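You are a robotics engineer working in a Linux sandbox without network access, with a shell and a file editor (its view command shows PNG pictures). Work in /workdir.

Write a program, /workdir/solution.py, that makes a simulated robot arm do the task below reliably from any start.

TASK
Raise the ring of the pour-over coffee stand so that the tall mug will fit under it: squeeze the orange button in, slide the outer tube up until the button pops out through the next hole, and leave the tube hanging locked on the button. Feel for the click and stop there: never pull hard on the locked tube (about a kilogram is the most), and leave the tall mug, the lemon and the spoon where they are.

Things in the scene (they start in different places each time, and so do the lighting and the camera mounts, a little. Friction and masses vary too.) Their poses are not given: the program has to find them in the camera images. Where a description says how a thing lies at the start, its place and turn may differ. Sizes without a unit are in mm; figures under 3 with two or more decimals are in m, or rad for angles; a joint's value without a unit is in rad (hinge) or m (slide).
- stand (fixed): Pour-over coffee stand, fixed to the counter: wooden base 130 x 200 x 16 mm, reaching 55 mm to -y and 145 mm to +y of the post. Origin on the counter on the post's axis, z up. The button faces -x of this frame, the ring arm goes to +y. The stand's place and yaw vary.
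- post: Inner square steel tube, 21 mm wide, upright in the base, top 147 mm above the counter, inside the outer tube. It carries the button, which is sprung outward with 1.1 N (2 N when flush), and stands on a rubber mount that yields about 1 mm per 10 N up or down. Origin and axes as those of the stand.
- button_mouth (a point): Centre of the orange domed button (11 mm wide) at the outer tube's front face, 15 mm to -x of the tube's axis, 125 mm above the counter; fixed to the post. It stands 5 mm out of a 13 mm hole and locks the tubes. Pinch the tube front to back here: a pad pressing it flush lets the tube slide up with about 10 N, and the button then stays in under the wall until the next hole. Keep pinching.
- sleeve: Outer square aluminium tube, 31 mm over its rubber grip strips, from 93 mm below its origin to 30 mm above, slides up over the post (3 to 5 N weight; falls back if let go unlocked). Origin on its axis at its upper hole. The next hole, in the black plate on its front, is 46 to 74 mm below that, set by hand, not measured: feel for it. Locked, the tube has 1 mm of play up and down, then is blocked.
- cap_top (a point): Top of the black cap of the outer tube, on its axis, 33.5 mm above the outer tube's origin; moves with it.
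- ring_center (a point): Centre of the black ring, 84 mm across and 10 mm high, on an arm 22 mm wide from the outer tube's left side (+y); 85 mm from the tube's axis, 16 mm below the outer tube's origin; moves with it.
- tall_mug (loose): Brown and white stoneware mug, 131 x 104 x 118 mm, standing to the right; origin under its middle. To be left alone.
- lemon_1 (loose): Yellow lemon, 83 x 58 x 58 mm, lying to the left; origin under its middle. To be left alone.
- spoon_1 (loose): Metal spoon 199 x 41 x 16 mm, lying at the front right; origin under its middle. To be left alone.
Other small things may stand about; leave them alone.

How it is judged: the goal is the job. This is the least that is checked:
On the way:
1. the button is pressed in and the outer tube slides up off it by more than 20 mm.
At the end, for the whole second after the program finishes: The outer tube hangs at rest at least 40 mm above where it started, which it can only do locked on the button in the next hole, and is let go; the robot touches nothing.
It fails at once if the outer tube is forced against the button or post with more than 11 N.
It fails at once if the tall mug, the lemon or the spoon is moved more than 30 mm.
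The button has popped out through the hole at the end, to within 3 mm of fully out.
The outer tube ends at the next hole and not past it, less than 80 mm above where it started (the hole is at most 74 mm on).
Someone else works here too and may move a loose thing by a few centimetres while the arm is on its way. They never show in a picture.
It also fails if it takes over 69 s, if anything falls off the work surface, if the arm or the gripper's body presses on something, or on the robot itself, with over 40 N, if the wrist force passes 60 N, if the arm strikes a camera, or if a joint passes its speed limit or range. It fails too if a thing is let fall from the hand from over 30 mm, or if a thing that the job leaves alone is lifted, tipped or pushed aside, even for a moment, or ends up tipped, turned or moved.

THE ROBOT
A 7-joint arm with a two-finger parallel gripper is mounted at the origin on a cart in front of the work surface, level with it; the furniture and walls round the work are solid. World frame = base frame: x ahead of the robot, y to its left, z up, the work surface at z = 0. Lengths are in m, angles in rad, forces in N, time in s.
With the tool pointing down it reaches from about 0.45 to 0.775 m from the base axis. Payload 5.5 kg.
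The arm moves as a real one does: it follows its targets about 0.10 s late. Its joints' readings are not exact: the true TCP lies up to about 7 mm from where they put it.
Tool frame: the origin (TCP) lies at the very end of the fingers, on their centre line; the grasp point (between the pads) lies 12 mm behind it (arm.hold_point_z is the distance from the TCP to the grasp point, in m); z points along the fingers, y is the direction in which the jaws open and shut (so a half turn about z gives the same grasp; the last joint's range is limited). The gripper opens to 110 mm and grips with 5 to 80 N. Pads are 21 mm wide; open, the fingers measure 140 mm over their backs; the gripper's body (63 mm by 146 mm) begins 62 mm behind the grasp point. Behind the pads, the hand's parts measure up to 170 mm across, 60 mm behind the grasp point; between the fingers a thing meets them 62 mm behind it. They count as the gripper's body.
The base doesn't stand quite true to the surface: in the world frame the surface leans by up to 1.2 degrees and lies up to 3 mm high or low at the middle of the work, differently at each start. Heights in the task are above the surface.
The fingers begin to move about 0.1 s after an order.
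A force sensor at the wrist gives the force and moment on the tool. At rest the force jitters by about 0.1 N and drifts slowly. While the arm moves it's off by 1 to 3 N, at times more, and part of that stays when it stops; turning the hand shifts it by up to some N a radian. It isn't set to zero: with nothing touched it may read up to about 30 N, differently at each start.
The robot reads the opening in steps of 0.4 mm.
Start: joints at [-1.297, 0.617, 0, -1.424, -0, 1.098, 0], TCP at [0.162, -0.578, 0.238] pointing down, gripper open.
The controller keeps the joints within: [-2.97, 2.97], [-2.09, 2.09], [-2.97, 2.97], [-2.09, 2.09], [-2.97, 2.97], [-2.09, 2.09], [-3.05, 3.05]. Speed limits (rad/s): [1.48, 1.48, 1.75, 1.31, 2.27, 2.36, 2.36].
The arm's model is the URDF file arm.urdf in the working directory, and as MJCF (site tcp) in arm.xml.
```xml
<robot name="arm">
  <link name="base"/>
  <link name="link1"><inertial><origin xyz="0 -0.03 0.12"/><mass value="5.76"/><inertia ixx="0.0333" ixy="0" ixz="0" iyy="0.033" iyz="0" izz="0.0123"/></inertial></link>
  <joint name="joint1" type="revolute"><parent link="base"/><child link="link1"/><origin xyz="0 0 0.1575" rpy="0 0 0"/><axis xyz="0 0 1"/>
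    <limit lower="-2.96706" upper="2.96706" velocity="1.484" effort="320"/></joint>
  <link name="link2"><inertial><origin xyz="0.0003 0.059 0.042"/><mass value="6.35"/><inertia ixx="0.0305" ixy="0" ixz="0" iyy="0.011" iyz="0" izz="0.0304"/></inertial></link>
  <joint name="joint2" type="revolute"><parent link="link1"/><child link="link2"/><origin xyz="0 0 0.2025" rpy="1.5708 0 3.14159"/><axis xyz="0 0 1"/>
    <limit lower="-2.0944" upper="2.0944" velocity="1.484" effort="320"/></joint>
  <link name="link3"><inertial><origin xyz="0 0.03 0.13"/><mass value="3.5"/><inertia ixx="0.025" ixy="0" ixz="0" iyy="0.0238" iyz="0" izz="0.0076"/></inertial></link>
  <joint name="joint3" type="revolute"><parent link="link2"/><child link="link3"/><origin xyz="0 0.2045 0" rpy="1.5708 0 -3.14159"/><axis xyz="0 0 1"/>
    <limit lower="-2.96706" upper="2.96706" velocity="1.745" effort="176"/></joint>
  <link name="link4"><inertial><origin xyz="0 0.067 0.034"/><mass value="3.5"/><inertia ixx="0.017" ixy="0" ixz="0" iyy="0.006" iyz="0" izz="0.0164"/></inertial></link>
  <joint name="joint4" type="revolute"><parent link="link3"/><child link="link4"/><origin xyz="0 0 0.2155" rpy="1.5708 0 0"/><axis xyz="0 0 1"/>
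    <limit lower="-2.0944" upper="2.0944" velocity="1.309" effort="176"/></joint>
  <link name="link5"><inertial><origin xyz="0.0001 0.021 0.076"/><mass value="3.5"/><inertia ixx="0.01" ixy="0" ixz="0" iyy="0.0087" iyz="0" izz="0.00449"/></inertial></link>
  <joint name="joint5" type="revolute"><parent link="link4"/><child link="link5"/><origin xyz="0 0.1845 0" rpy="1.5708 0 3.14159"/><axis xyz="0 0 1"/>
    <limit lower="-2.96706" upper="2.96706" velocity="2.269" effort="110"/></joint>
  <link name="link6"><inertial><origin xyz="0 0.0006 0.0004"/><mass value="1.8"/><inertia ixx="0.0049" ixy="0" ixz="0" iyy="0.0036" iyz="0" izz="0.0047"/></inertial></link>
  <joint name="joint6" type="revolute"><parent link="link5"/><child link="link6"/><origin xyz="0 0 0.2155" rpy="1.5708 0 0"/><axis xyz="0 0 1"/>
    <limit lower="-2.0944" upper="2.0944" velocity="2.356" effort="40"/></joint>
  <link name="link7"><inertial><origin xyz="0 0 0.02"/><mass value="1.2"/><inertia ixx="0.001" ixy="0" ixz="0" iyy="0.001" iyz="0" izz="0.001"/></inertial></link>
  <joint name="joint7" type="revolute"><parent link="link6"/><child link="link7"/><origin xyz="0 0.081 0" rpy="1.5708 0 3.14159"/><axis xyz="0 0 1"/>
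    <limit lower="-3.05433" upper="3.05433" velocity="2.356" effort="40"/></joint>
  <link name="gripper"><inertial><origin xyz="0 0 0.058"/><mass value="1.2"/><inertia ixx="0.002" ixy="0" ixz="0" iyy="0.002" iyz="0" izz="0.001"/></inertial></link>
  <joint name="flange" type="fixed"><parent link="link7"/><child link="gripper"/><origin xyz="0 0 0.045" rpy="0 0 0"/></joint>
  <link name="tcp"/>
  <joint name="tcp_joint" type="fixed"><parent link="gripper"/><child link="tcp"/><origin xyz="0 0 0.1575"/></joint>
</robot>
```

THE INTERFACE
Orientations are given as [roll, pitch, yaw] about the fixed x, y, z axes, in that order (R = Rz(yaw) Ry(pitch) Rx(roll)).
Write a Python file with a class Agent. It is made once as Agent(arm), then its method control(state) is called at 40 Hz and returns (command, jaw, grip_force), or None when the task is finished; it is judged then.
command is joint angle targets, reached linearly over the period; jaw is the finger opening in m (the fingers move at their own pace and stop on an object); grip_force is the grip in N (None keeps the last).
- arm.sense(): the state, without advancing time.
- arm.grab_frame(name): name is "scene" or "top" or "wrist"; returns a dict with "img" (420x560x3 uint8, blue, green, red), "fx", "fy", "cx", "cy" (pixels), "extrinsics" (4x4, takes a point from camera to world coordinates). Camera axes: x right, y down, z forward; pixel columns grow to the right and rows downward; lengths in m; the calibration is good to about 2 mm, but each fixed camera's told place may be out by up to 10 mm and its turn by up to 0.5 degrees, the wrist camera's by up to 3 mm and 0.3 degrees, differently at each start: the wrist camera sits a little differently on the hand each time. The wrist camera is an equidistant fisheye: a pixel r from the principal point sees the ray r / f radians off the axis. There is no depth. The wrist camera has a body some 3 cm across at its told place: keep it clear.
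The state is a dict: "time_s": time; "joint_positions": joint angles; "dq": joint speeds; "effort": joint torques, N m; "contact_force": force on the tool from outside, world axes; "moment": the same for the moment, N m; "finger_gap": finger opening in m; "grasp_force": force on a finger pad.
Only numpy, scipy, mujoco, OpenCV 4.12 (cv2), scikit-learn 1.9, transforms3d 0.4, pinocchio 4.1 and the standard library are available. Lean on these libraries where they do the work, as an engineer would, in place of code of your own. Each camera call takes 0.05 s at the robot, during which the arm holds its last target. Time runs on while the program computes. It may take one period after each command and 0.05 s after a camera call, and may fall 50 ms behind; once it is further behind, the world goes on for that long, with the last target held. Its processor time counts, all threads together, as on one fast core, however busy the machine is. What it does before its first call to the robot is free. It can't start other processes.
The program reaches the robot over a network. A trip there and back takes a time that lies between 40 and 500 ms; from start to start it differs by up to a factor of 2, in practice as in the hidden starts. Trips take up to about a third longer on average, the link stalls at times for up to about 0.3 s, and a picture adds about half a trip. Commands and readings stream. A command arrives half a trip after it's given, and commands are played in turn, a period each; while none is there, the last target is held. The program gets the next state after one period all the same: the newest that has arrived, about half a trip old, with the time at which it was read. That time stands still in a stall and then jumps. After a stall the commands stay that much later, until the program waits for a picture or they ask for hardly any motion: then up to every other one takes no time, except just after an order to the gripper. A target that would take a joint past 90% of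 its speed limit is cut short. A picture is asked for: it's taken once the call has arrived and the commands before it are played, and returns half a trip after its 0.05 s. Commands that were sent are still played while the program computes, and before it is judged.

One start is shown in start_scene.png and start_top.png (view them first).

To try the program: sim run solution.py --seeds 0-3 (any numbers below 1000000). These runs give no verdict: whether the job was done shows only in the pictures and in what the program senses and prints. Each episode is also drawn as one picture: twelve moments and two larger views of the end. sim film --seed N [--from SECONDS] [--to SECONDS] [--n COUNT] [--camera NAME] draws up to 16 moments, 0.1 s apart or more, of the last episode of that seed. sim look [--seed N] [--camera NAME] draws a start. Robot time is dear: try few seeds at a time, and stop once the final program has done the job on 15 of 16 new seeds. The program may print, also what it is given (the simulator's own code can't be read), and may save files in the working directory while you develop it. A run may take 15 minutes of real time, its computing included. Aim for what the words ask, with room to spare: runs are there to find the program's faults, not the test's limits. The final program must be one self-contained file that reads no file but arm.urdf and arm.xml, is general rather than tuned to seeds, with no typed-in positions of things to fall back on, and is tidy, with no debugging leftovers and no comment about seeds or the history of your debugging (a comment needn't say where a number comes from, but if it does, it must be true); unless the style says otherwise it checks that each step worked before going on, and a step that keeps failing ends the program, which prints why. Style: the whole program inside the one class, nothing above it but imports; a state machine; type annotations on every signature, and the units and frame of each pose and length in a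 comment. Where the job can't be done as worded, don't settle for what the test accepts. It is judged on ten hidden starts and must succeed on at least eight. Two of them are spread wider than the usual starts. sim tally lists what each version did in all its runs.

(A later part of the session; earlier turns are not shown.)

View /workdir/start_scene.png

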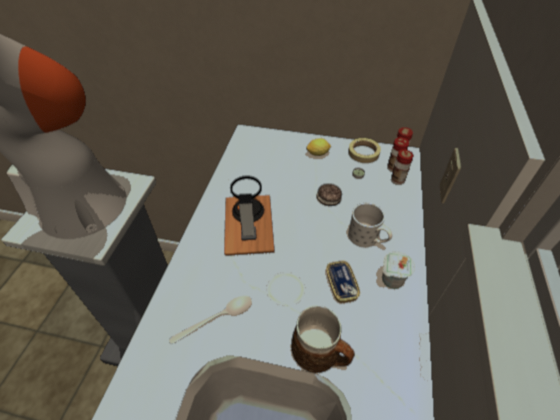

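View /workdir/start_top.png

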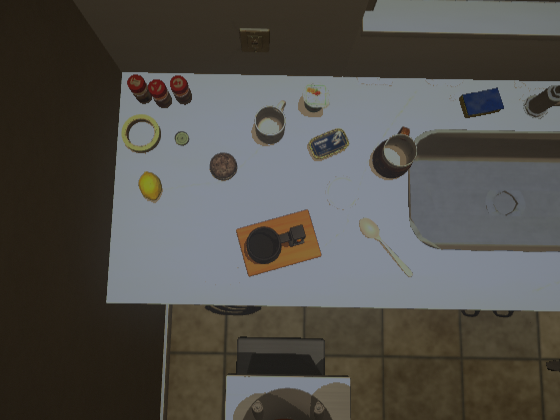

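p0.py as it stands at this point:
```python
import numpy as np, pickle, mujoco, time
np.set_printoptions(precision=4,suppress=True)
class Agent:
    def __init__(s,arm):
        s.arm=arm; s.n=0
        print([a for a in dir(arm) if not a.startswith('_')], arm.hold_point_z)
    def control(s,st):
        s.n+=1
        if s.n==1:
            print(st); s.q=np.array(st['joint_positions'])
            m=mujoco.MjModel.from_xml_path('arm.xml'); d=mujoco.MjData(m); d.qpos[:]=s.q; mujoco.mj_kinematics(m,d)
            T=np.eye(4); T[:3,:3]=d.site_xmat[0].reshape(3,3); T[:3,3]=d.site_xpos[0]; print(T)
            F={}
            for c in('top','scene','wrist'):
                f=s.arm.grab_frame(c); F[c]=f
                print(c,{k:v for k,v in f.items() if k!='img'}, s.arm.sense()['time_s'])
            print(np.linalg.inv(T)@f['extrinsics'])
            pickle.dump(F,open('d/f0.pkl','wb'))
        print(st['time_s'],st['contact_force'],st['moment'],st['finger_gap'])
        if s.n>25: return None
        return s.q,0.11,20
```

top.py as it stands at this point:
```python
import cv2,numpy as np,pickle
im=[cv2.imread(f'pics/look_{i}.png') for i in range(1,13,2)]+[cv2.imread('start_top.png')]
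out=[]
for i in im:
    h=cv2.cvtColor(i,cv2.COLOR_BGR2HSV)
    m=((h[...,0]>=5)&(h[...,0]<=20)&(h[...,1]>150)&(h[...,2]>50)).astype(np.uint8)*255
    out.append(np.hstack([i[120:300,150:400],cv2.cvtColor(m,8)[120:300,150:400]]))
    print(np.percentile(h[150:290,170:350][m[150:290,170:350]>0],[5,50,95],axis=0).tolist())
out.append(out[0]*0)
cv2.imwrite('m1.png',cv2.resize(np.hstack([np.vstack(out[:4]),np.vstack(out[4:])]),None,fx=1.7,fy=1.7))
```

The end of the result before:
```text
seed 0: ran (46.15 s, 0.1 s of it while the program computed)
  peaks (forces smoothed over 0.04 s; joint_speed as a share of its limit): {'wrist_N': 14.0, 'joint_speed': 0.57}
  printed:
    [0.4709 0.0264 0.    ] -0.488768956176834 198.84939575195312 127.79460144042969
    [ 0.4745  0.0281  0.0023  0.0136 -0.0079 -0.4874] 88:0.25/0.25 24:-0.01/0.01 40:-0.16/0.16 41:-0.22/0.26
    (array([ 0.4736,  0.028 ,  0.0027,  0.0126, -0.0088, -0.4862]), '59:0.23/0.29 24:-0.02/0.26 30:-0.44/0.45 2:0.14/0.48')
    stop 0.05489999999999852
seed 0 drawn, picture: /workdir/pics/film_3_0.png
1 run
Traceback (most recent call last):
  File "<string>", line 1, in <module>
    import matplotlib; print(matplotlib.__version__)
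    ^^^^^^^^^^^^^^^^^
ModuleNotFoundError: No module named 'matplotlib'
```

```bash
cd /workdir; cat > plot.py <<'E'
import cv2,numpy as np
def plot(panels,name,W=1600,H=230):
    ims=[]
    for title,x,ys in panels:
        im=np.full((H,W,3),255,np.uint8); ys=np.asarray(ys).reshape(len(x),-1); x=np.asarray(x)
        lo,hi=ys.min(),ys.max()+1e-9; X=lambda v:60+(v-x.min())/(np.ptp(x)+1e-9)*(W-70); Y=lambda v:H-20-(v-lo)/(hi-lo)*(H-35)
        def ticks(a,b,n):
            s=10**np.floor(np.log10((b-a)/n)); s*=next(k for k in(1,2,5,10) if (b-a)/(s*k)<=n); return np.arange(np.ceil(a/s)*s,b,s)
        for t in ticks(lo,hi,9): cv2.line(im,(60,int(Y(t))),(W,int(Y(t))),(220,)*3); cv2.putText(im,'%.4g'%round(t,6),(2,int(Y(t))+4),0,.4,(0,0,0))
        for t in ticks(x.min(),x.max()+1e-9,30): cv2.line(im,(int(X(t)),0),(int(X(t)),H-20),(220,)*3); cv2.putText(im,'%.4g'%round(t,6),(int(X(t))-8,H-5),0,.4,(0,0,0))
        for k in range(ys.shape[1]): cv2.polylines(im,[np.c_[X(x),Y(ys[:,k])].astype(np.int32)],False,[(0,0,220),(0,160,0),(220,0,0),(0,0,0)][k%4],1,cv2.LINE_AA)
        cv2.putText(im,title,(70,14),0,.5,(0,0,0)); ims.append(im)
    cv2.imwrite(name,np.vstack(ims))
E
cat > an.py <<'E'
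import pickle,numpy as np,mujoco,cv2
from plot import plot
from scipy.spatial.transform import Rotation as Rot
m=mujoco.MjModel.from_xml_path('arm.xml'); d=mujoco.MjData(m)
def fk(q): d.qpos[:]=q; mujoco.mj_kinematics(m,d); return d.site_xpos[0].copy()
F,x,f0,m0,L=pickle.load(open('d/p2.pkl','rb')); S=Rot.from_euler('xyz',x[3:]).as_matrix()
L=[l for l in L if 8<l[0]['time_s']<42.5]
t=np.array([l[0]['time_s'] for l in L]); f=np.array([l[0]['contact_force']-f0 for l in L])@S; M=np.array([l[0]['moment']-m0 for l in L])@S
p=(np.array([fk(l[0]['joint_positions']) for l in L])-x[:3])@S*1000; pc=(np.array([fk(l[1]) for l in L])-x[:3])@S*1000
g=np.array([[l[0]['finger_gap']*1000,l[2]*1000,l[0]['grasp_force']] for l in L])
plot([('F',t,f),('M',t,M),('xy, cmd',t,np.c_[p[:,:2],pc[:,:2]]),('z',t,np.c_[p[:,2],pc[:,2]]-110),('gap',t,g)],'m1.png')
k=(p[:,2]>155)&(p[:,2]<168)&(t<41); k2=(p[:,2]<118)&(t>19)
plot([('F',t[k],f[k]),('z',t[k],np.c_[p[k,2],pc[k,2]]-110),('F',t[k2],f[k2]),('z',t[k2],np.c_[p[k2,2],pc[k2,2]]-110)],'m2.png',H=280)
cv2.imwrite('m3.png',cv2.resize(np.hstack([f['img'] for f in F[2:]]),None,fx=1.5,fy=1.5))
E
python an.py
```

View /workdir/m1.png

View /workdir/m2.png

View /workdir/m3.png

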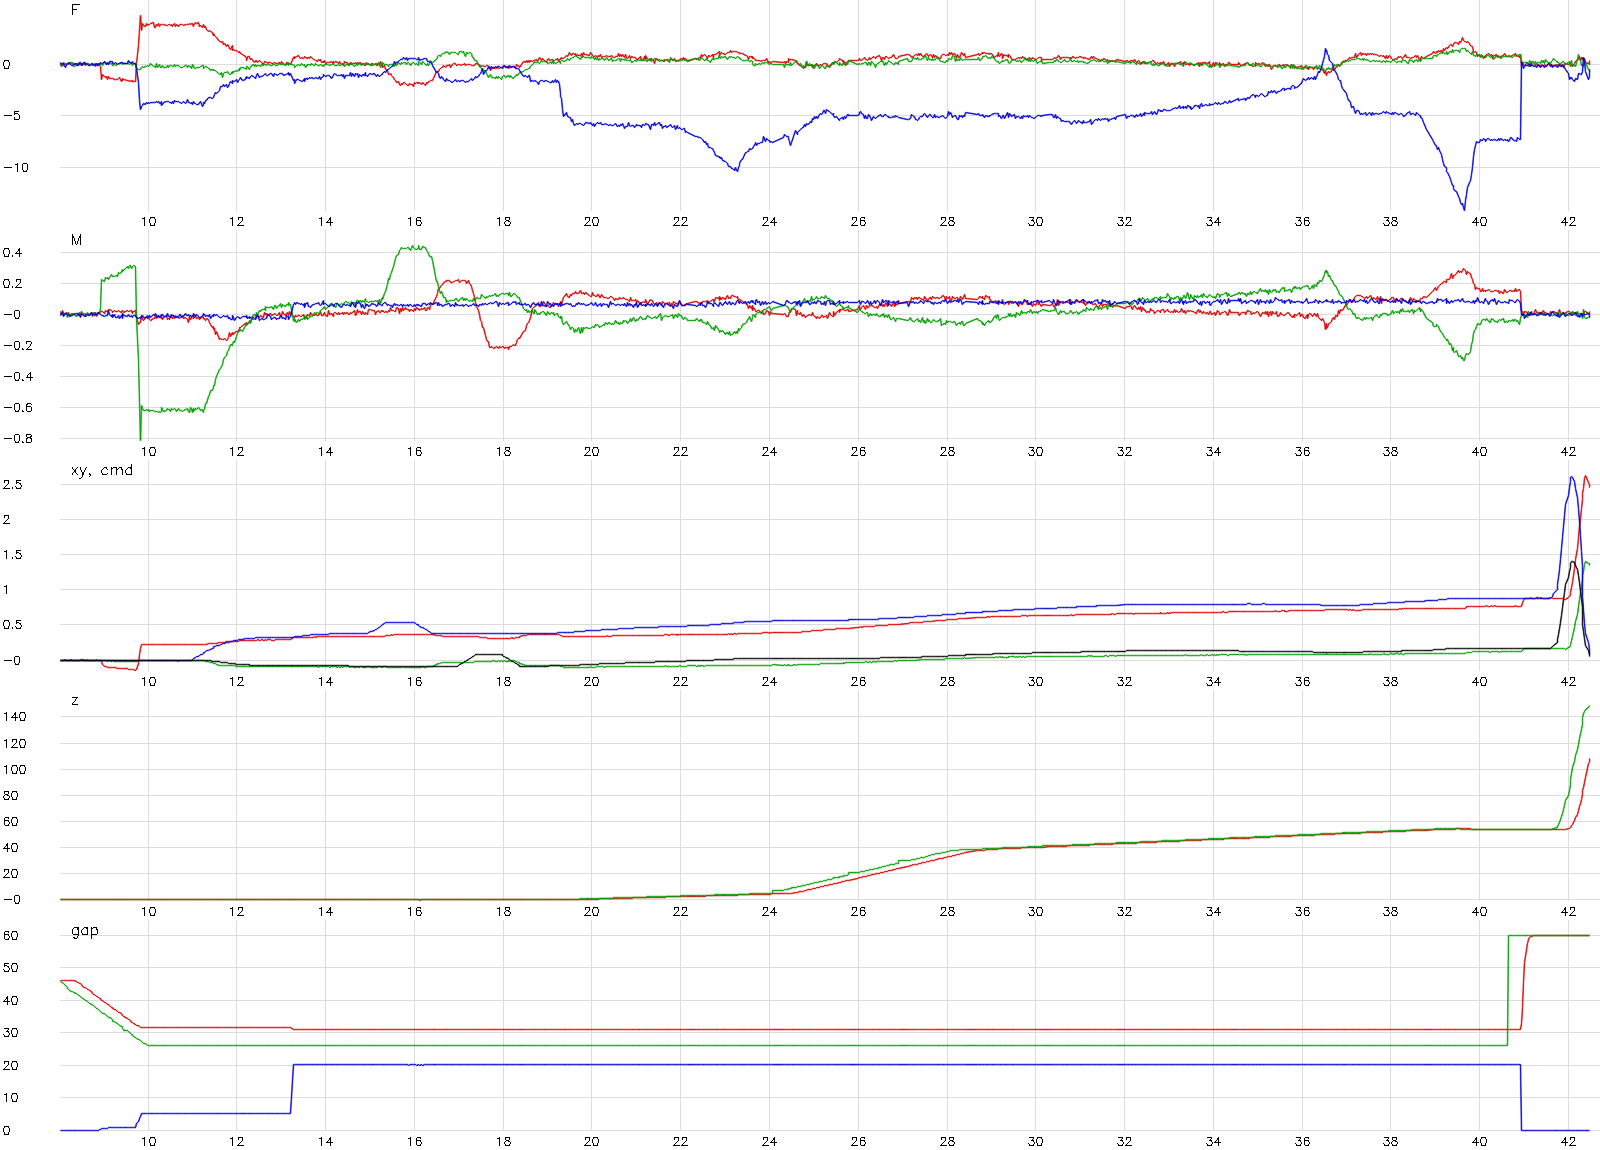

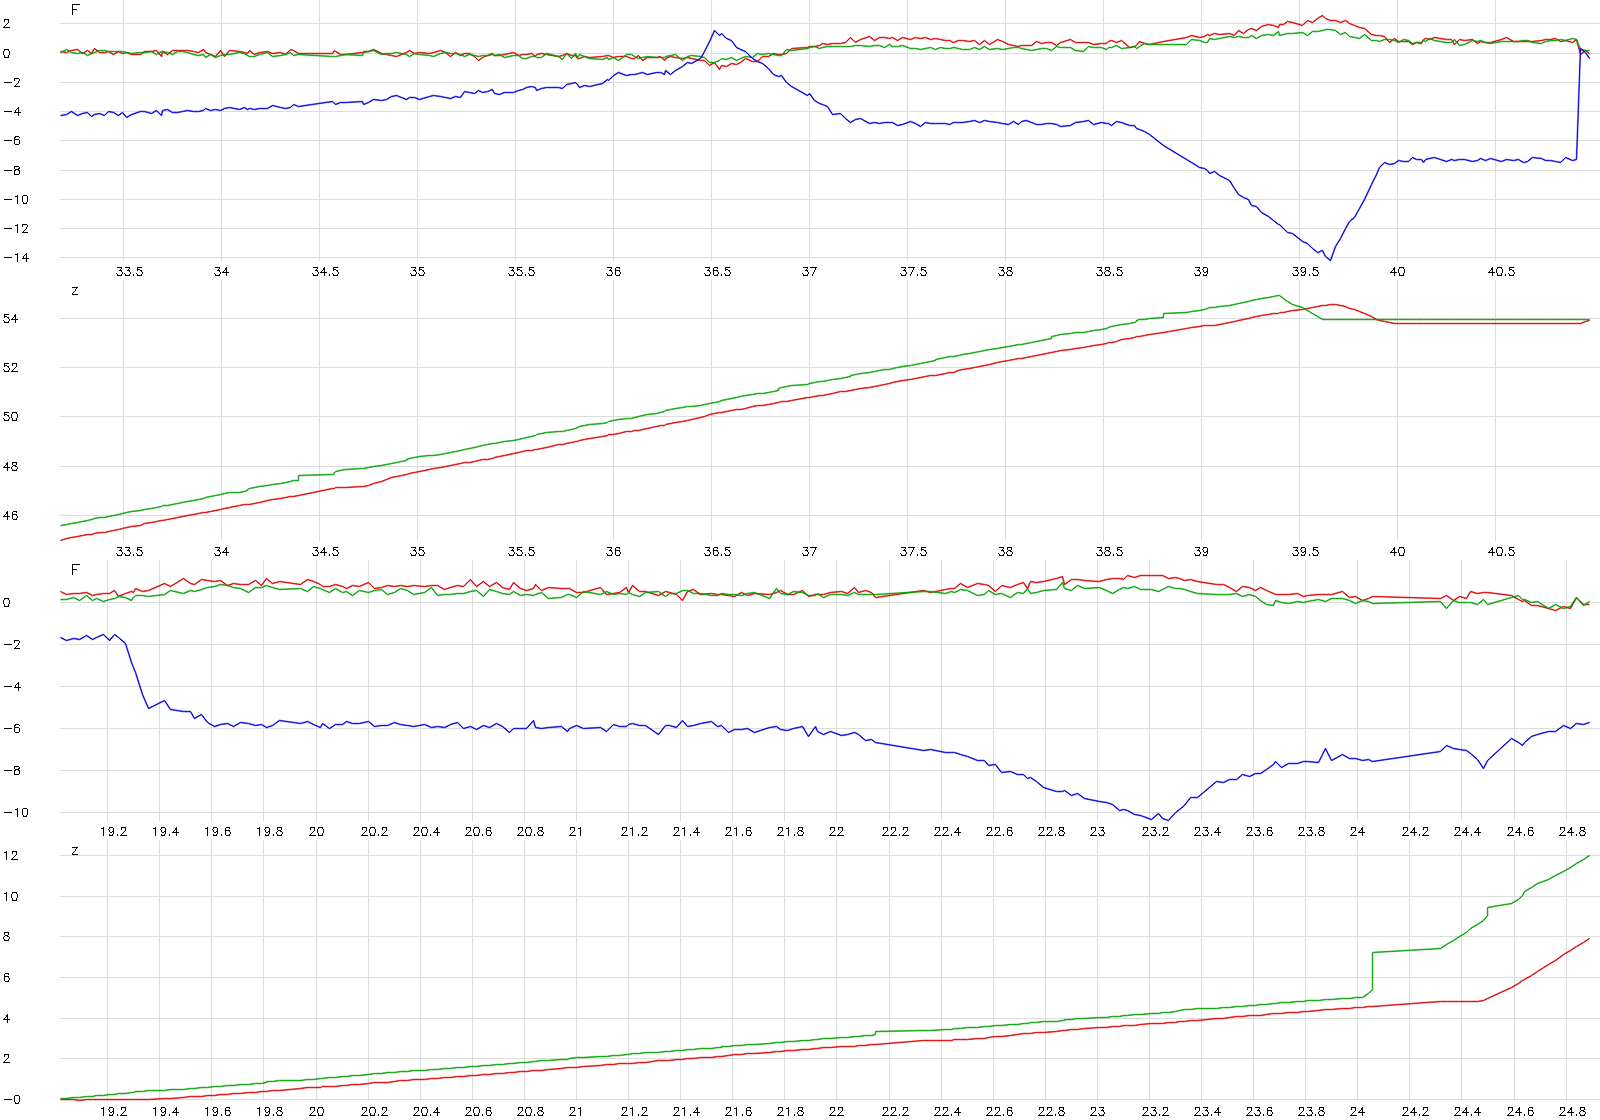

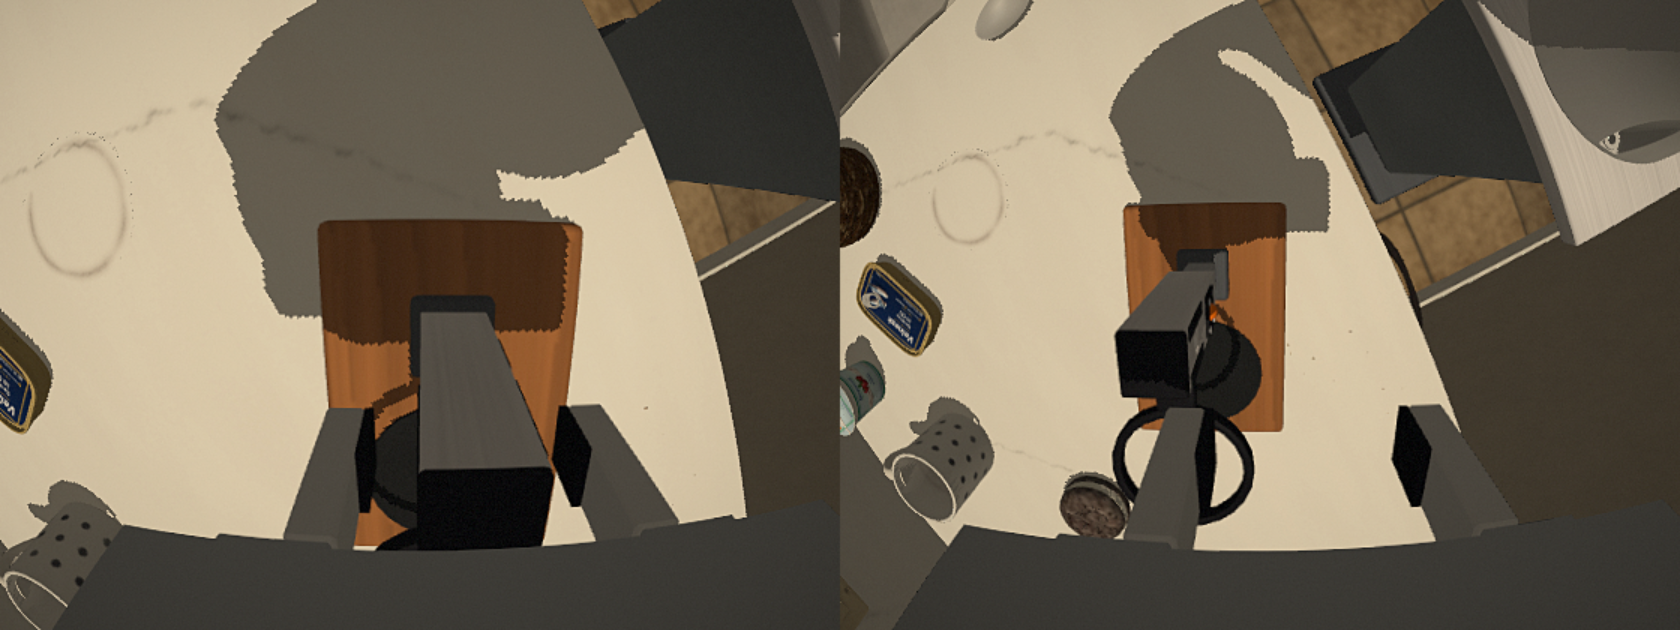

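```bash
cd /workdir; cat >> an.py <<'E'
np.set_printoptions(precision=2,suppress=True)
for i in np.nonzero((t>8.8)&(t<9.1)|(t>9.6)&(t<9.95))[0]: print(round(t[i],3),g[i],f[i],p[i])
print(g[-100],p[np.searchsorted(t,14.5)])
E
python an.py
```

```text
8.817 [41.41 37.75  0.  ] [-0.23  0.01 -0.15] [ -0.   0. 110.]
8.842 [41.05 37.5   0.  ] [0.04 0.03 0.08] [  0.  -0. 110.]
8.867 [41.05 37.25  0.  ] [-0.06  0.02 -0.07] [  0.  -0. 110.]
8.892 [40.7 37.   0. ] [-0.08 -0.    0.12] [  0.   0. 110.]
8.917 [40.34 36.75  0.03] [-0.09 -0.05 -0.01] [  0.   0. 110.]
8.925 [40.34 36.5   0.13] [-0.18 -0.02  0.15] [ -0.   0. 110.]
8.95 [39.98 36.25  0.56] [-1.44 -0.03  0.12] [ -0.02  -0.01 109.99]
8.975 [39.98 36.    0.57] [-1.01 -0.14  0.13] [ -0.06  -0.01 109.99]
9.017 [39.27 35.75  0.58] [-1.2   0.16  0.29] [ -0.09  -0.01 109.98]
9.042 [39.27 35.5   0.59] [-1.25  0.14  0.23] [ -0.09  -0.01 109.98]
9.067 [38.91 35.25  0.6 ] [-1.19  0.    0.  ] [ -0.09  -0.01 109.98]
9.092 [38.56 35.    0.61] [-1.43  0.09  0.23] [ -0.1   -0.01 109.98]
9.608 [33.56 29.75  0.82] [-1.55  0.04  0.17] [ -0.13  -0.02 109.97]
9.633 [33.2  29.5   0.83] [-1.67  0.17  0.11] [ -0.14  -0.02 109.97]
9.65 [33.2  29.25  0.83] [-1.65 -0.13  0.32] [ -0.13  -0.02 109.97]
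9.658 [33.2  29.    0.84] [-1.61 -0.09  0.16] [ -0.14  -0.02 109.97]
9.683 [32.84 28.75  0.84] [-1.64  0.06  0.11] [ -0.13  -0.02 109.97]
9.708 [32.49 28.5   0.85] [-1.7   0.14  0.1 ] [ -0.14  -0.02 109.97]
9.75 [32.13 28.25  1.91] [ 0.1  -0.42 -0.41] [ -0.13  -0.01 109.97]
9.775 [32.13 28.    2.64] [ 1.85 -0.47 -1.8 ] [ -0.05  -0.01 109.98]
9.808 [31.77 27.75  3.5 ] [ 3.36 -0.54 -3.54] [  0.08  -0.01 109.99]
9.833 [31.42 27.5   4.26] [ 4.8  -0.53 -4.42] [  0.17  -0.   109.99]
9.858 [31.42 27.25  5.01] [ 3.28 -0.3  -4.05] [  0.23  -0.01 110.  ]
9.883 [31.42 27.    5.01] [ 3.93 -0.22 -3.95] [  0.22  -0.01 109.99]
9.908 [31.42 26.75  5.01] [ 3.83 -0.34 -3.79] [  0.22  -0.01 109.99]
9.933 [31.42 26.5   5.01] [ 3.67 -0.22 -3.87] [  0.22  -0.01 109.99]
[31.06 26.   20.01] [  0.34  -0.1  109.97]
```

```bash
cd /workdir; cat > solution.py <<'E'
import itertools
from collections import deque
from enum import Enum, auto
from typing import Any, Generator, Iterator, Optional

import cv2
import mujoco
import numpy as np
from scipy.ndimage import map_coordinates
from scipy.optimize import least_squares
from scipy.spatial.transform import Rotation


class Agent:
    """Raises the outer tube of the pour-over stand to its next hole, by feel.

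    Units are m, rad, s and N unless a comment says px. Frames:
      world  the robot's base frame;
      stand  origin on the counter on the post's axis, z up the post, button to -x, ring to +y.
    A stand pose is [x, y, z, roll, pitch, yaw] in the world frame. The hand points down the post,
    with its jaws along stand x and its camera on the side away from the ring. "Lift" is the TCP's
    height above where it pinched the tube, "pull" is the hand's upward force on the tube.

    Each state is a generator that yields once per control period and returns the next state.
    Readings arrive late, so in contact the target is never allowed more than a short lead over
    the last height at which the force was read. That bounds the force whatever the delay.
    """

    class State(Enum):
        FIND = auto()      # find the stand in the top camera
        MEASURE = auto()   # hover over it and measure its pose with the wrist camera
        STRADDLE = auto()  # lower the open fingers either side of the tube
        CENTRE = auto()    # touch the button to centre the jaws on the tube
        PINCH = auto()     # squeeze the button flush
        UNLOCK = auto()    # ease the tube's wall over the button
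        RAISE = auto()     # slide up to just short of the nearest possible hole
        SEEK = auto()      # creep up and feel for the click
        SEAT = auto()      # lower the tube until the button carries it
        RELEASE = auto()   # let go and rise clear
        VERIFY = auto()    # see that the tube stayed up and the button is out
        RECOVER = auto()   # after a failed step: set the tube down, withdraw, retry or stop
        DONE = auto()

    class StepFailed(Exception):
        """A step's check failed; the message says why."""

    Motion = Iterator[None]
    Step = Generator[None, None, State]

    PERIOD = 0.025      # s
    MAX_ATTEMPTS = 3
    LAST_RETRY = 32.0   # s, an attempt begun later could not finish in time
    LAST_SEEK = 60.0    # s, leaves time to let go
    JOINT_RANGE = np.array([2.95, 2.07, 2.95, 2.07, 2.95, 2.07, 3.03])      # rad, +/-
    JOINT_SPEED = 0.7 * np.array([1.48, 1.48, 1.75, 1.31, 2.27, 2.36, 2.36])  # rad/s

    # The stand at the start (m, stand frame); a box is its lowest and highest corner.
    BASE_BOX = np.array([[-0.065, -0.055, 0.0], [0.065, 0.145, 0.016]])
    CAP_BOX = np.array([[-0.0155, -0.0155, 0.155], [0.0155, 0.0155, 0.1585]])
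    RING_CENTRE = np.array([0.0, 0.085, 0.109])
    RING_RADIUS = 0.042
    RING_HEIGHT = 0.010
    BUTTON_TIP = np.array([-0.0203, 0.0, 0.125])
    TUBE_WIDTH = 0.031

    # TCP heights (m, stand frame).
    SURVEY_Z = 0.25
    HOVER_Z = 0.205
    PINCH_Z = 0.110  # most of the pad lies below the button, as the pad rises with the tube

    # Lifts (m).
    UNLOCKED_LIFT = 0.007  # the button is wholly under the wall
    SEEK_LIFT = 0.037      # the button can't yet have begun to enter the next hole
    MIN_LIFT = 0.042
    MAX_LIFT = 0.078

    OPEN_GAP = 0.060       # m
    LIGHT_GRIP = 5.0       # N
    FIRM_GRIP = 25.0       # N
    MAX_PULL = 14.0        # N, of which 3 to 5 N is the tube's own weight
    MAX_SIDE_FORCE = 8.0   # N
    LOCK_STIFFNESS = 8e3   # N/m, rubber mount and arm in series
    ARM_SAG = 3e-5         # m/N, how far the TCP stays below its target under a pull
    SIDE_YIELD = 7e-5      # m/s per N, rate at which the hand gives way to a side force

    def __init__(self, arm: Any) -> None:
        self.arm = arm
        self.model = mujoco.MjModel.from_xml_path("arm.xml")
        self.data = mujoco.MjData(self.model)
        self.site = self.model.site("tcp").id
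        self.state = self.State.FIND
        self.reading: dict = {}
        self.forces: deque = deque(maxlen=12)  # N, world frame, the latest distinct readings
        self.force_zero = np.zeros(3)          # N, world frame
        self.joints = np.zeros(7)              # rad, joint targets
        self.jaw = self.OPEN_GAP               # m, commanded finger gap
        self.grip = self.LIGHT_GRIP            # N
        self.stand = np.zeros(6)               # stand pose, world frame
        self.target = np.zeros(3)              # m, TCP target, stand frame
        self.sliding_pull = 0.0                # N, pull that keeps the unlocked tube moving
        self.hanging_lift = 0.0                # m, lift at which the button took the weight
        self.at_tube = False
        self.holding = False
        self.failures = 0
        self.machine = self._run()

    def control(self, state: dict) -> Optional[tuple[np.ndarray, float, float]]:
        if not self.reading:
            self.joints = np.array(state["joint_positions"], dtype=float)
        if state["time_s"] != self.reading.get("time_s"):
            self.forces.append(np.array(state["contact_force"], dtype=float))
        self.reading = state
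        try:
            next(self.machine)
        except StopIteration:
            return None
        return self.joints.copy(), float(self.jaw), self.grip

    # ------------------------------------------------------------------ state machine

    def _run(self) -> Motion:
        states = self.State
        steps = {
            states.FIND: self._find, states.MEASURE: self._measure, states.STRADDLE: self._straddle,
            states.CENTRE: self._centre, states.PINCH: self._pinch, states.UNLOCK: self._unlock,
            states.RAISE: self._raise, states.SEEK: self._seek, states.SEAT: self._seat,
            states.RELEASE: self._release, states.VERIFY: self._verify, states.RECOVER: self._recover,
        }
        while self.state is not states.DONE:
            try:
                self.state = yield from steps[self.state]()
            except self.StepFailed as failure:
                print(f"{self.state.name} failed at {self._now():.1f} s: {failure}")
                self.failures += 1
                if self.state in (states.RELEASE, states.VERIFY, states.RECOVER):
                    print("Stopped: the job is not confirmed done.")
                    return
                self.state = states.RECOVER

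    def _find(self) -> Step:
        yield
        # The search covers the arm's reach (m, world frame) at every yaw.
        self.stand = self._match_base(self._picture("top"), np.array([0.62, 0.0]), 0.45, 0.004,
                                      np.radians(np.arange(-180, 180, 5)))
        return self.State.MEASURE

    def _measure(self) -> Step:
        yield from self._swing_to(np.array([0.0, 0.0, self.SURVEY_Z]))
        frame = self._picture("wrist")
        yaws = self.stand[5] + np.radians(np.arange(-10, 11, 2))
        self.stand = self._fit_stand(frame, self._match_base(frame, self.stand[:2], 0.22, 0.002, yaws))
        first = self._to_world(self.stand, self.BUTTON_TIP)
        yield from self._swing_to(np.array([0.0, 0.0, self.HOVER_Z]))
        self.stand = self._fit_stand(self._picture("wrist"), self.stand)
        spread = np.linalg.norm(self._to_world(self.stand, self.BUTTON_TIP) - first)  # m
        self._require(spread < 0.004, f"two views of the stand differ by {1000 * spread:.1f} mm")
        return self.State.STRADDLE

    def _straddle(self) -> Step:
        # Starting 2 mm to the back makes sure that the soft button is the first thing touched.
        yield from self._swing_to(np.array([0.002, 0.0, self.CAP_BOX[1, 2] + 0.012]))
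        self._require(self.reading["finger_gap"] > self.OPEN_GAP - 0.003, "the jaws are not open")
        yield from self._tare()
        self.at_tube = True
        for _ in self._glide_to(np.array([0.002, 0.0, self.PINCH_Z]), 0.04):
            self._require(np.linalg.norm(self._force()) < 7.0, "touched something on the way down")
            yield
        return self.State.CENTRE

    def _centre(self) -> Step:
        for _ in range(3):
            self.jaw = 0.053
            yield from self._await_gap()
            yield from self._tare()
            free_gap = self.reading["finger_gap"]  # m, the last gap read with nothing touched
            for _ in self._ticks(6.0, "the pad never met the button"):
                gap = self.reading["finger_gap"]
                if self.reading["grasp_force"] > 0.25:
                    break
                free_gap = gap
                self.jaw = max(self.jaw - 0.008 * self.PERIOD, gap - 0.004)
                yield
            if free_gap - gap < 0.0012:  # else the link stalled over the moment of touch
                break
        self.jaw = gap - 0.001
        yield from self._await_gap()
        yield from self._pause(0.2)
        push = -self._force()[0]  # N
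        self._require(0.4 < push < 3.5, f"the touch ({push:.1f} N) was not the button's spring")
        centred = self.target.copy()  # m, stand frame
        centred[0] -= self.BUTTON_TIP[0] + (gap + free_gap) / 4
        yield from self._glide_to(centred, 0.01)
        return self.State.PINCH

    def _pinch(self) -> Step:
        self.holding = True
        for _ in self._ticks(6.0, "the jaws did not close on the tube"):
            if self.reading["grasp_force"] > 0.8 * self.LIGHT_GRIP:
                break
            speed = 0.012 if self.jaw > self.TUBE_WIDTH + 0.003 else 0.003  # m/s
            self.jaw = max(self.jaw - speed * self.PERIOD, self.TUBE_WIDTH - 0.005)
            yield
        self.jaw = self.TUBE_WIDTH - 0.005
        for self.grip in (self.LIGHT_GRIP, self.FIRM_GRIP):
            for _ in self._ticks(6.0, "the side force on the tube did not ease"):
                gripped = self.reading["grasp_force"] > 0.9 * self.grip
                if gripped and np.linalg.norm(self._force()[:2]) < 1.2:
                    break
                self._give_way()
                yield
        gap = self.reading["finger_gap"]
        self._require(abs(gap - self.TUBE_WIDTH) < 0.001, f"the jaws stopped at {1000 * gap:.1f} mm")
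        return self.State.UNLOCK

    def _unlock(self) -> Step:
        for _ in self._ticks(14.0, "the tube does not slide off the button"):
            if self._lift() > self.UNLOCKED_LIFT:
                break
            self._require(self._pull() < self.MAX_PULL, "the tube is still locked")
            self._slide(0.0015, min(0.0008, (self.MAX_PULL - self._pull()) / self.LOCK_STIFFNESS))
            yield
        return self.State.RAISE

    def _raise(self) -> Step:
        pulls = []  # N
        for _ in self._ticks(14.0, "the tube does not rise"):
            if self._lift() > self.SEEK_LIFT - 0.002:
                break
            self._require(self._pull() < self.MAX_PULL - 2.0, "the tube jams")
            pulls.append(self._pull())
            self._slide(0.008, min(0.004, self.SEEK_LIFT - self._lift()))
            yield
        self.sliding_pull = float(np.median(pulls[len(pulls) // 2:]))
        self._require(self.sliding_pull > 1.5, "the tube's weight is not in the hand")
        return self.State.SEEK

    def _seek(self) -> Step:
        """The dome entering the hole helps the tube up: the pull dips, then snaps back (the click)."""
        deepest = 0.0  # N, the deepest dip so far
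        for _ in self._ticks(self.LAST_SEEK - self._now(), "no click in the time allowed"):
            dip = self.sliding_pull - self._pull()
            deepest = max(deepest, dip)
            clicked = deepest > 2.2 and dip < 0.5 * deepest
            blocked = dip < -2.5
            if blocked or (clicked and self._lift() > self.MIN_LIFT):
                break
            self._require(self._lift() < self.MAX_LIFT, "no click within the tube's range")
            if deepest > 1.0:
                self._slide(0.0015, 0.0008)
            else:
                self._slide(0.003, 0.0016)
            yield
        print(f"{'Blocked' if blocked else 'Click'} at a lift of {1000 * self._lift():.1f} mm.")
        if blocked:
            self.target[2] = self.PINCH_Z + self._lift()
        for _ in self._pause(0.7):
            self._give_way()
            yield
        return self.State.SEAT

    def _seat(self) -> Step:
        floor = self._lift() - 0.004  # m, the play is used up well before this lift
        for _ in self._ticks(8.0, "the tube does not come down onto the button"):
            if self._pull() < 0.7:
                break
            if self._lift() < floor:
                print("The button does not carry the tube yet; feeling on.")
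                return self.State.SEEK
            self._slide(-0.0012, 0.0005)
            yield
        self.hanging_lift = self._lift()
        self._require(self.hanging_lift > self.MIN_LIFT, "the tube caught below any hole")
        return self.State.RELEASE

    def _release(self) -> Step:
        yield from self._withdraw()
        return self.State.VERIFY

    def _verify(self) -> Step:
        # From in front of the tube the wrist camera sees the button.
        yield from self._swing_to(np.array([-0.055, 0.0, self.HOVER_Z + self.hanging_lift]))
        frame = self._picture("wrist")
        lift = self._fit_lift(frame, self.hanging_lift)
        self._require(abs(lift - self.hanging_lift) < 0.005, "the tube is not where it was let go")
        self._require(self._sees_button(frame), "the button is not seen standing out")
        print(f"Done: the tube hangs {1000 * lift:.1f} mm higher and the button is out.")
        return self.State.DONE

    def _recover(self) -> Step:
        if self.holding:
            self.target[2] = min(self.target[2], self.PINCH_Z + self._lift())
            for _ in self._ticks(30.0, "the tube could not be set down"):
                if self._lift() < 0.0005 or self._pull() < 0.0:
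                    break
                self._set_down_step()
                yield
        still_down = not self.holding or self._lift() < self.MIN_LIFT
        self.hanging_lift = self._lift()
        if self.at_tube:
            yield from self._withdraw()
        if not still_down:
            return self.State.VERIFY
        if self.failures >= self.MAX_ATTEMPTS or self._now() > self.LAST_RETRY:
            print(f"Stopped after {self.failures} failed attempt(s): the tube is not raised.")
            return self.State.DONE
        return self.State.MEASURE if self.stand.any() else self.State.FIND

    def _require(self, condition: bool, reason: str) -> None:
        if not condition:
            raise self.StepFailed(reason)

    # ------------------------------------------------------------------ sensing

    def _now(self) -> float:
        return self.reading["time_s"]

    def _force(self) -> np.ndarray:
        """Force on the tool (N, stand frame), lightly smoothed."""
        return (np.mean(list(self.forces)[-3:], axis=0) - self.force_zero) @ self._axes(self.stand)

    def _pull(self) -> float:
        return -self._force()[2]

    def _lift(self) -> float:
        tcp, _ = self._forward(self.reading["joint_positions"])
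        return self._to_stand(self.stand, tcp)[2] - self.PINCH_Z

    def _tare(self) -> Motion:
        self.forces.clear()
        for _ in self._ticks(3.0, "no readings arrive"):
            if len(self.forces) == self.forces.maxlen:
                break
            yield
        self.force_zero = np.mean(self.forces, axis=0)

    # ------------------------------------------------------------------ motion

    def _ticks(self, timeout: float, reason: str) -> Motion:
        """Counts off control periods; fails for the given reason after timeout (s)."""
        deadline = self._now() + timeout
        while self._now() < deadline:
            yield
        raise self.StepFailed(reason)

    def _pause(self, duration: float) -> Motion:
        for _ in range(round(duration / self.PERIOD)):
            yield

    def _await_arrival(self) -> Motion:
        for _ in self._ticks(3.0, "the arm did not reach its target"):
            if np.abs(self.reading["joint_positions"] - self.joints).max() < 6e-4:
                break
            yield

    def _await_gap(self) -> Motion:
        for _ in self._ticks(3.0, "the fingers did not reach their opening"):
            if abs(self.reading["finger_gap"] - self.jaw) < 0.0008:
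                break
            yield

    def _ease(self, duration: float) -> np.ndarray:
        """Minimum-jerk progress from 0 to 1, one value per period."""
        u = np.linspace(0.0, 1.0, int(duration / self.PERIOD) + 2)[1:]
        return u ** 3 * (10 - 15 * u + 6 * u ** 2)

    def _swing_to(self, point: np.ndarray) -> Motion:
        """Joint-space move of the TCP to a point (m, stand frame) above the stand."""
        start, goal = self.joints, self._inverse(point)
        self.target = point
        for share in self._ease(max(0.7, 1.875 * np.max(np.abs(goal - start) / self.JOINT_SPEED))):
            self.joints = start + share * (goal - start)
            yield
        yield from self._await_arrival()

    def _glide_to(self, point: np.ndarray, speed: float) -> Motion:
        """Straight move of the TCP to a point (m, stand frame) at a mean speed (m/s)."""
        start = self.target
        for share in self._ease(max(0.3, np.linalg.norm(point - start) / speed)):
            self.target = start + share * (point - start)
            self.joints = self._inverse(self.target)
            yield
        yield from self._await_arrival()

    def _give_way(self) -> None:
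        """One period of yielding sideways, so that the hand doesn't bend the post."""
        self.target[:2] += self.SIDE_YIELD * self.PERIOD * np.clip(self._force()[:2], -5.0, 5.0)
        self.joints = self._inverse(self.target)

    def _slide(self, speed: float, lead: float) -> None:
        """One period along the post at speed (m/s), at most lead (m) beyond the last reading."""
        if self.state is not self.State.RECOVER:
            self._require(np.linalg.norm(self._force()[:2]) < self.MAX_SIDE_FORCE, "the tube binds sideways")
        reached = self.PINCH_Z + self._lift() + self.ARM_SAG * self._pull()  # m, stand z
        room = lead - np.sign(speed) * (self.target[2] - reached)            # m
        self.target[2] += np.sign(speed) * np.clip(room, 0.0, abs(speed) * self.PERIOD)
        self._give_way()

    def _set_down_step(self) -> None:
        """One period of lowering: briskly only where the button can't be near a hole."""
        if 2 * self.UNLOCKED_LIFT < self._lift() < self.SEEK_LIFT:
            self._slide(-0.008, 0.004)
        else:
            self._slide(-0.003, 0.001)

    def _withdraw(self) -> Motion:
        """Opens the jaws and rises along the post until the fingers are above the cap."""
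        self.jaw = self.OPEN_GAP
        yield from self._await_gap()
        self.holding = False
        yield from self._glide_to(self.target + [0.0, 0.0, self.HOVER_Z - self.PINCH_Z], 0.08)
        self.at_tube = False

    # ------------------------------------------------------------------ kinematics

    @staticmethod
    def _axes(pose: np.ndarray) -> np.ndarray:
        """Rotation matrix, stand frame to world frame."""
        return Rotation.from_euler("xyz", pose[3:]).as_matrix()

    def _to_world(self, pose: np.ndarray, points: np.ndarray) -> np.ndarray:
        return points @ self._axes(pose).T + pose[:3]

    def _to_stand(self, pose: np.ndarray, points: np.ndarray) -> np.ndarray:
        return (points - pose[:3]) @ self._axes(pose)

    def _forward(self, joints: np.ndarray) -> tuple[np.ndarray, np.ndarray]:
        """TCP position (m) and rotation matrix in the world frame."""
        self.data.qpos[:] = joints
        mujoco.mj_kinematics(self.model, self.data)
        return self.data.site_xpos[self.site].copy(), self.data.site_xmat[self.site].reshape(3, 3).copy()

    def _inverse(self, point: np.ndarray) -> np.ndarray:
        """Joint angles that put the TCP at a point (m, stand frame), pointing down the post."""
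        position = self._to_world(self.stand, point)
        rotation = self._axes(self.stand) @ np.array([[0, 1, 0], [1, 0, 0], [0, 0, -1]])
        joints, jacobian = self.joints.copy(), np.zeros((6, 7))
        for _ in range(100):
            tcp, tool = self._forward(joints)
            error = np.r_[position - tcp, Rotation.from_matrix(rotation @ tool.T).as_rotvec()]
            if np.linalg.norm(error) < 1e-6:
                self._require(np.all(np.abs(joints) < self.JOINT_RANGE), "a joint would leave its range")
                return joints
            mujoco.mj_comPos(self.model, self.data)
            mujoco.mj_jacSite(self.model, self.data, jacobian[:3], jacobian[3:], self.site)
            jacobian[:, 2] = 0.0  # joint 3 stays put, which keeps the elbow up
            step = jacobian.T @ np.linalg.solve(jacobian @ jacobian.T + 1e-5 * np.eye(6), error)
            joints += step * min(1.0, 0.3 / np.abs(step).max())
        raise self.StepFailed("the stand is out of reach")

    # ------------------------------------------------------------------ vision

    def _picture(self, camera: str) -> dict:
        """A frame with added "wood" and "light" images, colours taken relative to the counter's."""
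        frame = dict(self.arm.grab_frame(camera), fisheye=camera == "wrist")
        image = cv2.GaussianBlur(frame["img"].astype(np.float32), (0, 0), 0.7)
        pixels = image[::4, ::4].reshape(-1, 3)
        brightness = pixels.sum(axis=1)
        frame["colour"] = image / np.median(pixels[brightness >= np.percentile(brightness, 85)], axis=0)
        frame["wood"] = frame["colour"][..., 2] - frame["colour"][..., 0]
        frame["light"] = frame["colour"].mean(axis=2)
        return frame

    @staticmethod
    def _project(frame: dict, points: np.ndarray) -> np.ndarray:
        """Pixel [column, row] of points (m, world frame)."""
        camera = np.asarray(frame["extrinsics"])
        local = (points - camera[:3, 3]) @ camera[:3, :3]
        radius = np.hypot(local[..., 0], local[..., 1]) + 1e-12
        scale = np.arctan2(radius, local[..., 2]) / radius if frame["fisheye"] else 1 / local[..., 2]
        return local[..., :2] * scale[..., None] * [frame["fx"], frame["fy"]] + [frame["cx"], frame["cy"]]

    def _match_base(self, frame: dict, centre: np.ndarray, reach: float, cell: float,
                    yaws: np.ndarray) -> np.ndarray:
        """Rough stand pose: the best match to the wooden base in a plan view of the counter.

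        The view extends reach (m) each way from centre (m, world xy) in cells of size cell (m).
        """
        low, high = self.BASE_BOX
        ticks = np.arange(-reach, reach, cell)
        grid = np.dstack(np.meshgrid(centre[0] + ticks, centre[1] + ticks) + (np.zeros((len(ticks),) * 2),))
        pixels = self._project(frame, grid + [0.0, 0.0, high[2]]).astype(np.float32)
        blue, green, red = cv2.split(cv2.remap(frame["colour"], pixels, None, cv2.INTER_LINEAR))
        wood = ((red - blue > 0.25 * (red + blue) + 0.02) & (green < 0.8 * red)).astype(np.float32)

        half = round(0.14 / cell)  # cells; templates are centred on the middle of the base
        middle = (low + high)[:2] / 2
        offsets = np.dstack(np.meshgrid(*[np.arange(-half, half + 1) * cell] * 2))
        best_score, best_pose = -1.0, np.zeros(6)
        for yaw in yaws:
            turn = Rotation.from_euler("z", yaw).as_matrix()[:2, :2]
            local = offsets @ turn + middle  # m, stand xy
            outside = np.max(np.maximum(low[:2] - local, local - high[:2]), axis=2)
            # The drip tray under the ring and the tube's foot hide the wood, and tell the ends apart.
            hidden = np.linalg.norm(local - self.RING_CENTRE[:2], axis=2) < self.RING_RADIUS
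            hidden |= np.abs(local).max(axis=2) < self.TUBE_WIDTH / 2
            bare = (outside < 0) & ~hidden
            template = (bare.astype(np.float32) - (~bare & (outside < 0.015))) / np.float32(bare.sum())
            _, score, _, (column, row) = cv2.minMaxLoc(cv2.matchTemplate(wood, template, cv2.TM_CCORR))
            if score > best_score:
                origin = grid[row + half, column + half, :2] - turn @ middle
                best_score, best_pose = score, np.r_[origin, 0.0, 0.0, 0.0, yaw]
        self._require(best_score > 0.35, f"the wooden base is not seen (match {best_score:.2f})")
        return best_pose

    @staticmethod
    def _box_outline(box: np.ndarray, eye: np.ndarray) -> list[np.ndarray]:
        """Points along each level edge of a box that bounds it as seen from eye (m, stand frame)."""
        facing = np.array([eye < box[0], eye > box[1]])
        edges = []
        for across, side, level in itertools.product((0, 1), repeat=3):
            if facing[side, across] != facing[level, 2]:
                points = box[0] + np.linspace(0.08, 0.92, 24)[:, None] * (box[1] - box[0])
                points[:, across], points[:, 2] = box[side, across], box[level, 2]
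                edges.append(points)
        return edges

    def _ring_outline(self, centre: np.ndarray, eye: np.ndarray) -> np.ndarray:
        """Points on the ring's outline away from its arm, as seen from eye (m, stand frame)."""
        angles = np.linspace(-0.6, np.pi + 0.6, 48)
        outward = np.c_[np.cos(angles), np.sin(angles), np.zeros_like(angles)]
        points = centre + self.RING_RADIUS * outward
        points[:, 2] -= np.sign(np.sum((eye - points) * outward, axis=1)) * self.RING_HEIGHT / 2
        return points

    def _find_edges(self, frame: dict, pose: np.ndarray, points: np.ndarray, inside: np.ndarray,
                    image: np.ndarray, reach: float) -> np.ndarray:
        """Seeks, within reach (px) of a model outline, the step at which the image rises outward.

        points and inside are in m, stand frame. Rows: model point, pixel found, outward normal.
        """
        pixels = self._project(frame, self._to_world(pose, points))
        normals = np.gradient(pixels, axis=0)[:, ::-1] * [1, -1]
        normals /= np.linalg.norm(normals, axis=1, keepdims=True)
        normals *= np.sign(np.sum((pixels - self._project(frame, self._to_world(pose, inside))) * normals))
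        shifts = np.arange(-reach - 1, reach + 1.01, 0.25)  # px
        samples = pixels[:, None] + shifts[:, None] * normals[:, None]
        profiles = map_coordinates(image, [samples[..., 1], samples[..., 0]], order=1, mode="nearest")
        rises = profiles[:, 8:] - profiles[:, :-8]  # over 2 px
        best = rises.argmax(axis=1)
        found = (rises.max(axis=1) > 0.05) & (best > 0) & (best < rises.shape[1] - 1)
        return np.c_[points, pixels + shifts[best + 4, None] * normals, normals][found]

    def _sleeve_edges(self, frame: dict, pose: np.ndarray, lift: float, reach: float) -> np.ndarray:
        """Edges found on the black cap and ring, with the outer tube raised by lift (m)."""
        eye = self._to_stand(pose, np.asarray(frame["extrinsics"])[:3, 3])
        cap, ring = self.CAP_BOX + [0.0, 0.0, lift], self.RING_CENTRE + [0.0, 0.0, lift]
        # The cap's +y edge is left out: it lies against the black arm.
        outlines = [(edge, cap.mean(axis=0)) for edge in self._box_outline(cap, eye) if edge[0, 1] < 0]
        outlines.append((self._ring_outline(ring, eye), ring))
        return np.vstack([self._find_edges(frame, pose, points, inside, frame["light"], reach)
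                          for points, inside in outlines])

    def _misfit(self, pose: np.ndarray, frame: dict, edges: np.ndarray) -> np.ndarray:
        """Distances (px) between the model's outline and the edges found."""
        pixels = self._project(frame, self._to_world(pose, edges[:, :3]))
        return np.sum((pixels - edges[:, 3:5]) * edges[:, 5:], axis=1)

    def _fit_stand(self, frame: dict, pose: np.ndarray) -> np.ndarray:
        """Refines a stand pose, lean included, on the outlines of base, cap and ring."""
        def residuals(trial: np.ndarray, edges: np.ndarray) -> np.ndarray:
            return np.r_[self._misfit(trial, frame, edges), trial[3:5] / 0.02]  # the lean is small

        for reach in (12, 10, 5, 3):  # px
            eye = self._to_stand(pose, np.asarray(frame["extrinsics"])[:3, 3])
            base = np.vstack([self._find_edges(frame, pose, edge, self.BASE_BOX.mean(axis=0), -frame["wood"], reach)
                              for edge in self._box_outline(self.BASE_BOX, eye)])
            sleeve = self._sleeve_edges(frame, pose, 0.0, reach)
            pose = least_squares(residuals, pose, loss="cauchy", f_scale=reach / 4,
                                 x_scale=[0.001] * 3 + [0.01] * 3, args=(np.vstack([base, sleeve]),)).x
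        for edges in (base, sleeve):
            agreeing = np.sum(np.abs(self._misfit(pose, frame, edges)) < 1.0)
            self._require(agreeing >= 40, "the stand's outline does not fit the picture")
        self._require(np.hypot(*pose[3:5]) < 0.05, "the stand seems to lean too far")
        return pose

    def _fit_lift(self, frame: dict, expected: float) -> float:
        """How far the outer tube is seen to be raised (m), searching round the expected lift (m)."""
        def residuals(shift: np.ndarray, edges: np.ndarray) -> np.ndarray:
            return self._misfit(np.r_[self._to_world(self.stand, shift), self.stand[3:]], frame, edges)

        edges = self._sleeve_edges(frame, self.stand, expected, 5)
        self._require(len(edges) >= 40, "the cap and ring are not seen raised")
        fit = least_squares(residuals, np.zeros(3), loss="cauchy", x_scale=0.001, args=(edges,))
        self._require(np.sum(np.abs(fit.fun) < 1.0) >= 40, "the cap and ring are not seen raised")
        return expected + fit.x[2]

    def _sees_button(self, frame: dict) -> bool:
        """Whether the button's orange, purer than the wood's, shows where its dome should stand."""
        dome = self._to_world(self.stand, self.BUTTON_TIP + [0.002, 0.0, 0.0])  # m, world frame
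        column, row = np.rint(self._project(frame, dome)).astype(int)
        patch = frame["colour"][row - 6:row + 7, column - 6:column + 7]
        return bool(np.sum(patch[..., 0] < 0.2 * patch[..., 2]) >= 6)
E
cat > mkdev.py <<'E'
s=open('solution.py').read().replace('class Agent:','class Core:',1)
s+='''

import pickle, time
class Agent(Core):
    def __init__(s,arm):
        super().__init__(arm); s.L=[]; s.F=[]; s.name='d/r_%d.pkl'%time.time_ns(); s.last=None; s.T=[]
    def _picture(s,c):
        f=super()._picture(c); s.F.append(({k:v for k,v in f.items() if k not in('colour','wood','light')},s.stand.copy(),s.state.name)); return f
    def control(s,st):
        r=super().control(st)
        s.L.append((st['time_s'],s.state.name,s._force() if s.forces else np.zeros(3),s._lift(),s.target.copy(),st['finger_gap'],st['grasp_force'],st['moment']))
        if s.state!=s.last: s.T.append('%s %.1f'%(s.state.name,st['time_s'])); s.last=s.state
        if r is None or (len(s.L)%2400==0):
            pickle.dump((s.L,s.F,s.stand),open(s.name,'wb'))
        if r is None:
            print(', '.join(s.T)); print(s.name,'stand',np.round(s.stand[:3],3),np.round(np.degrees(s.stand[3:]),1),'slide %.1f'%s.sliding_pull)
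            o=''
            for n in ('STRADDLE','CENTRE','PINCH','UNLOCK','RAISE','SEEK','SEAT'):
                f=np.array([l[2] for l in s.L if l[1]==n])
                if n=='STRADDLE': f=f[-50:]
                if len(f): o+='%s pull %.1f..%.1f side %.1f; '%(n,-f[:,2].max(),-f[:,2].min(),np.hypot(f[:,0],f[:,1]).max())
            print(o); print('xy',[np.round([l[4] for l in s.L if l[1]==n][0][:2]*1000,2).tolist() for n in('PINCH','UNLOCK','SEAT') if any(l[1]==n for l in s.L)])
        return r
'''
open('dev.py','w').write(s)
E
python mkdev.py; cat > off.py <<'E'
import pickle,cv2,numpy as np,time
from solution import Agent
np.set_printoptions(precision=4,suppress=True)
F,x,*_=pickle.load(open('d/p2.pkl','rb'))
class A:
    def grab_frame(s,c): return s.f
arm=A(); a=Agent(arm)
for n in [f'pics/look_{i}.png' for i in range(1,13,2)]+['start_top.png']:
    arm.f=dict(F[0],img=cv2.imread(n)); t=time.process_time()
    g=a._find(); next(g)
    try: next(g)
    except StopIteration: pass
    print(a.stand,time.process_time()-t)
arm.f=F[1]; f=a._picture('wrist'); t=time.process_time(); p=a._match_base(f,x[:2]+.02,.22,.002,x[5]+np.radians(np.arange(-9,11,2))); print(p,a._fit_stand(f,p),x,time.process_time()-t)
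a.stand=x; arm.f=F[3]; f=a._picture('wrist'); print(a._fit_lift(f,.051),a._sees_button(f))
c,r=np.rint(a._project(f,a._to_world(x,a.BUTTON_TIP+[.002,0,0]))).astype(int); P=f['colour'][r-6:r+7,c-6:c+7]; print(np.round(P[...,0]/P[...,2],2))
E
python off.py
```

```text
[ 0.4715  0.027   0.      0.      0.     -0.5236] 0.06373098500000007
[0.517  0.1692 0.     0.     0.     0.4363] 0.05983133299999999
[ 0.5026  0.0037  0.      0.      0.     -0.3491] 0.06032124299999997
[ 0.6259 -0.0628  0.      0.      0.      0.0873] 0.05955909300000006
[ 0.583   0.0652  0.      0.      0.     -0.4363] 0.06002179299999999
[ 0.6022  0.0737  0.      0.      0.     -0.1745] 0.05957828300000001
[0.5016 0.0105 0.     0.     0.     0.2618] 0.05987009300000001
[ 0.4741  0.028   0.      0.      0.     -0.47  ] [ 0.4745  0.0281  0.0023  0.0136 -0.0081 -0.4874] [ 0.4745  0.0281  0.0023  0.0136 -0.0079 -0.4874] 0.05266208100000003
0.05059275959812117 True
[[1.12 1.2  1.18 1.1  0.86 0.76 0.75 0.52 0.41 0.4  0.41 0.41 0.41]
 [1.15 1.25 1.17 0.96 0.53 0.41 0.59 0.5  0.4  0.39 0.4  0.41 0.4 ]
 [1.1  1.15 1.03 0.72 0.32 0.2  0.33 0.41 0.41 0.4  0.4  0.41 0.4 ]
 [1.08 1.12 0.79 0.38 0.16 0.08 0.12 0.22 0.35 0.4  0.4  0.41 0.4 ]
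 [1.09 1.31 0.72 0.19 0.09 0.06 0.06 0.13 0.28 0.39 0.4  0.41 0.4 ]
 [1.13 1.49 0.73 0.17 0.07 0.06 0.08 0.13 0.22 0.36 0.42 0.42 0.41]
 [1.1  1.17 0.58 0.16 0.07 0.06 0.08 0.13 0.19 0.37 0.44 0.43 0.44]
 [1.08 1.1  0.59 0.2  0.09 0.06 0.06 0.1  0.2  0.37 0.44 0.44 0.41]
 [1.07 1.17 0.61 0.15 0.08 0.05 0.05 0.09 0.25 0.39 0.42 0.42 0.38]
 [1.07 1.22 0.46 0.12 0.09 0.07 0.08 0.17 0.35 0.41 0.4  0.4  0.39]
 [1.09 1.28 0.37 0.1  0.08 0.12 0.2  0.31 0.4  0.4  0.39 0.4  0.41]
 [1.08 1.22 0.43 0.09 0.1  0.35 0.6  0.51 0.41 0.4  0.39 0.39 0.38]
 [1.08 1.18 0.83 0.21 0.19 0.71 0.94 0.63 0.41 0.39 0.4  0.4  0.39]]
```

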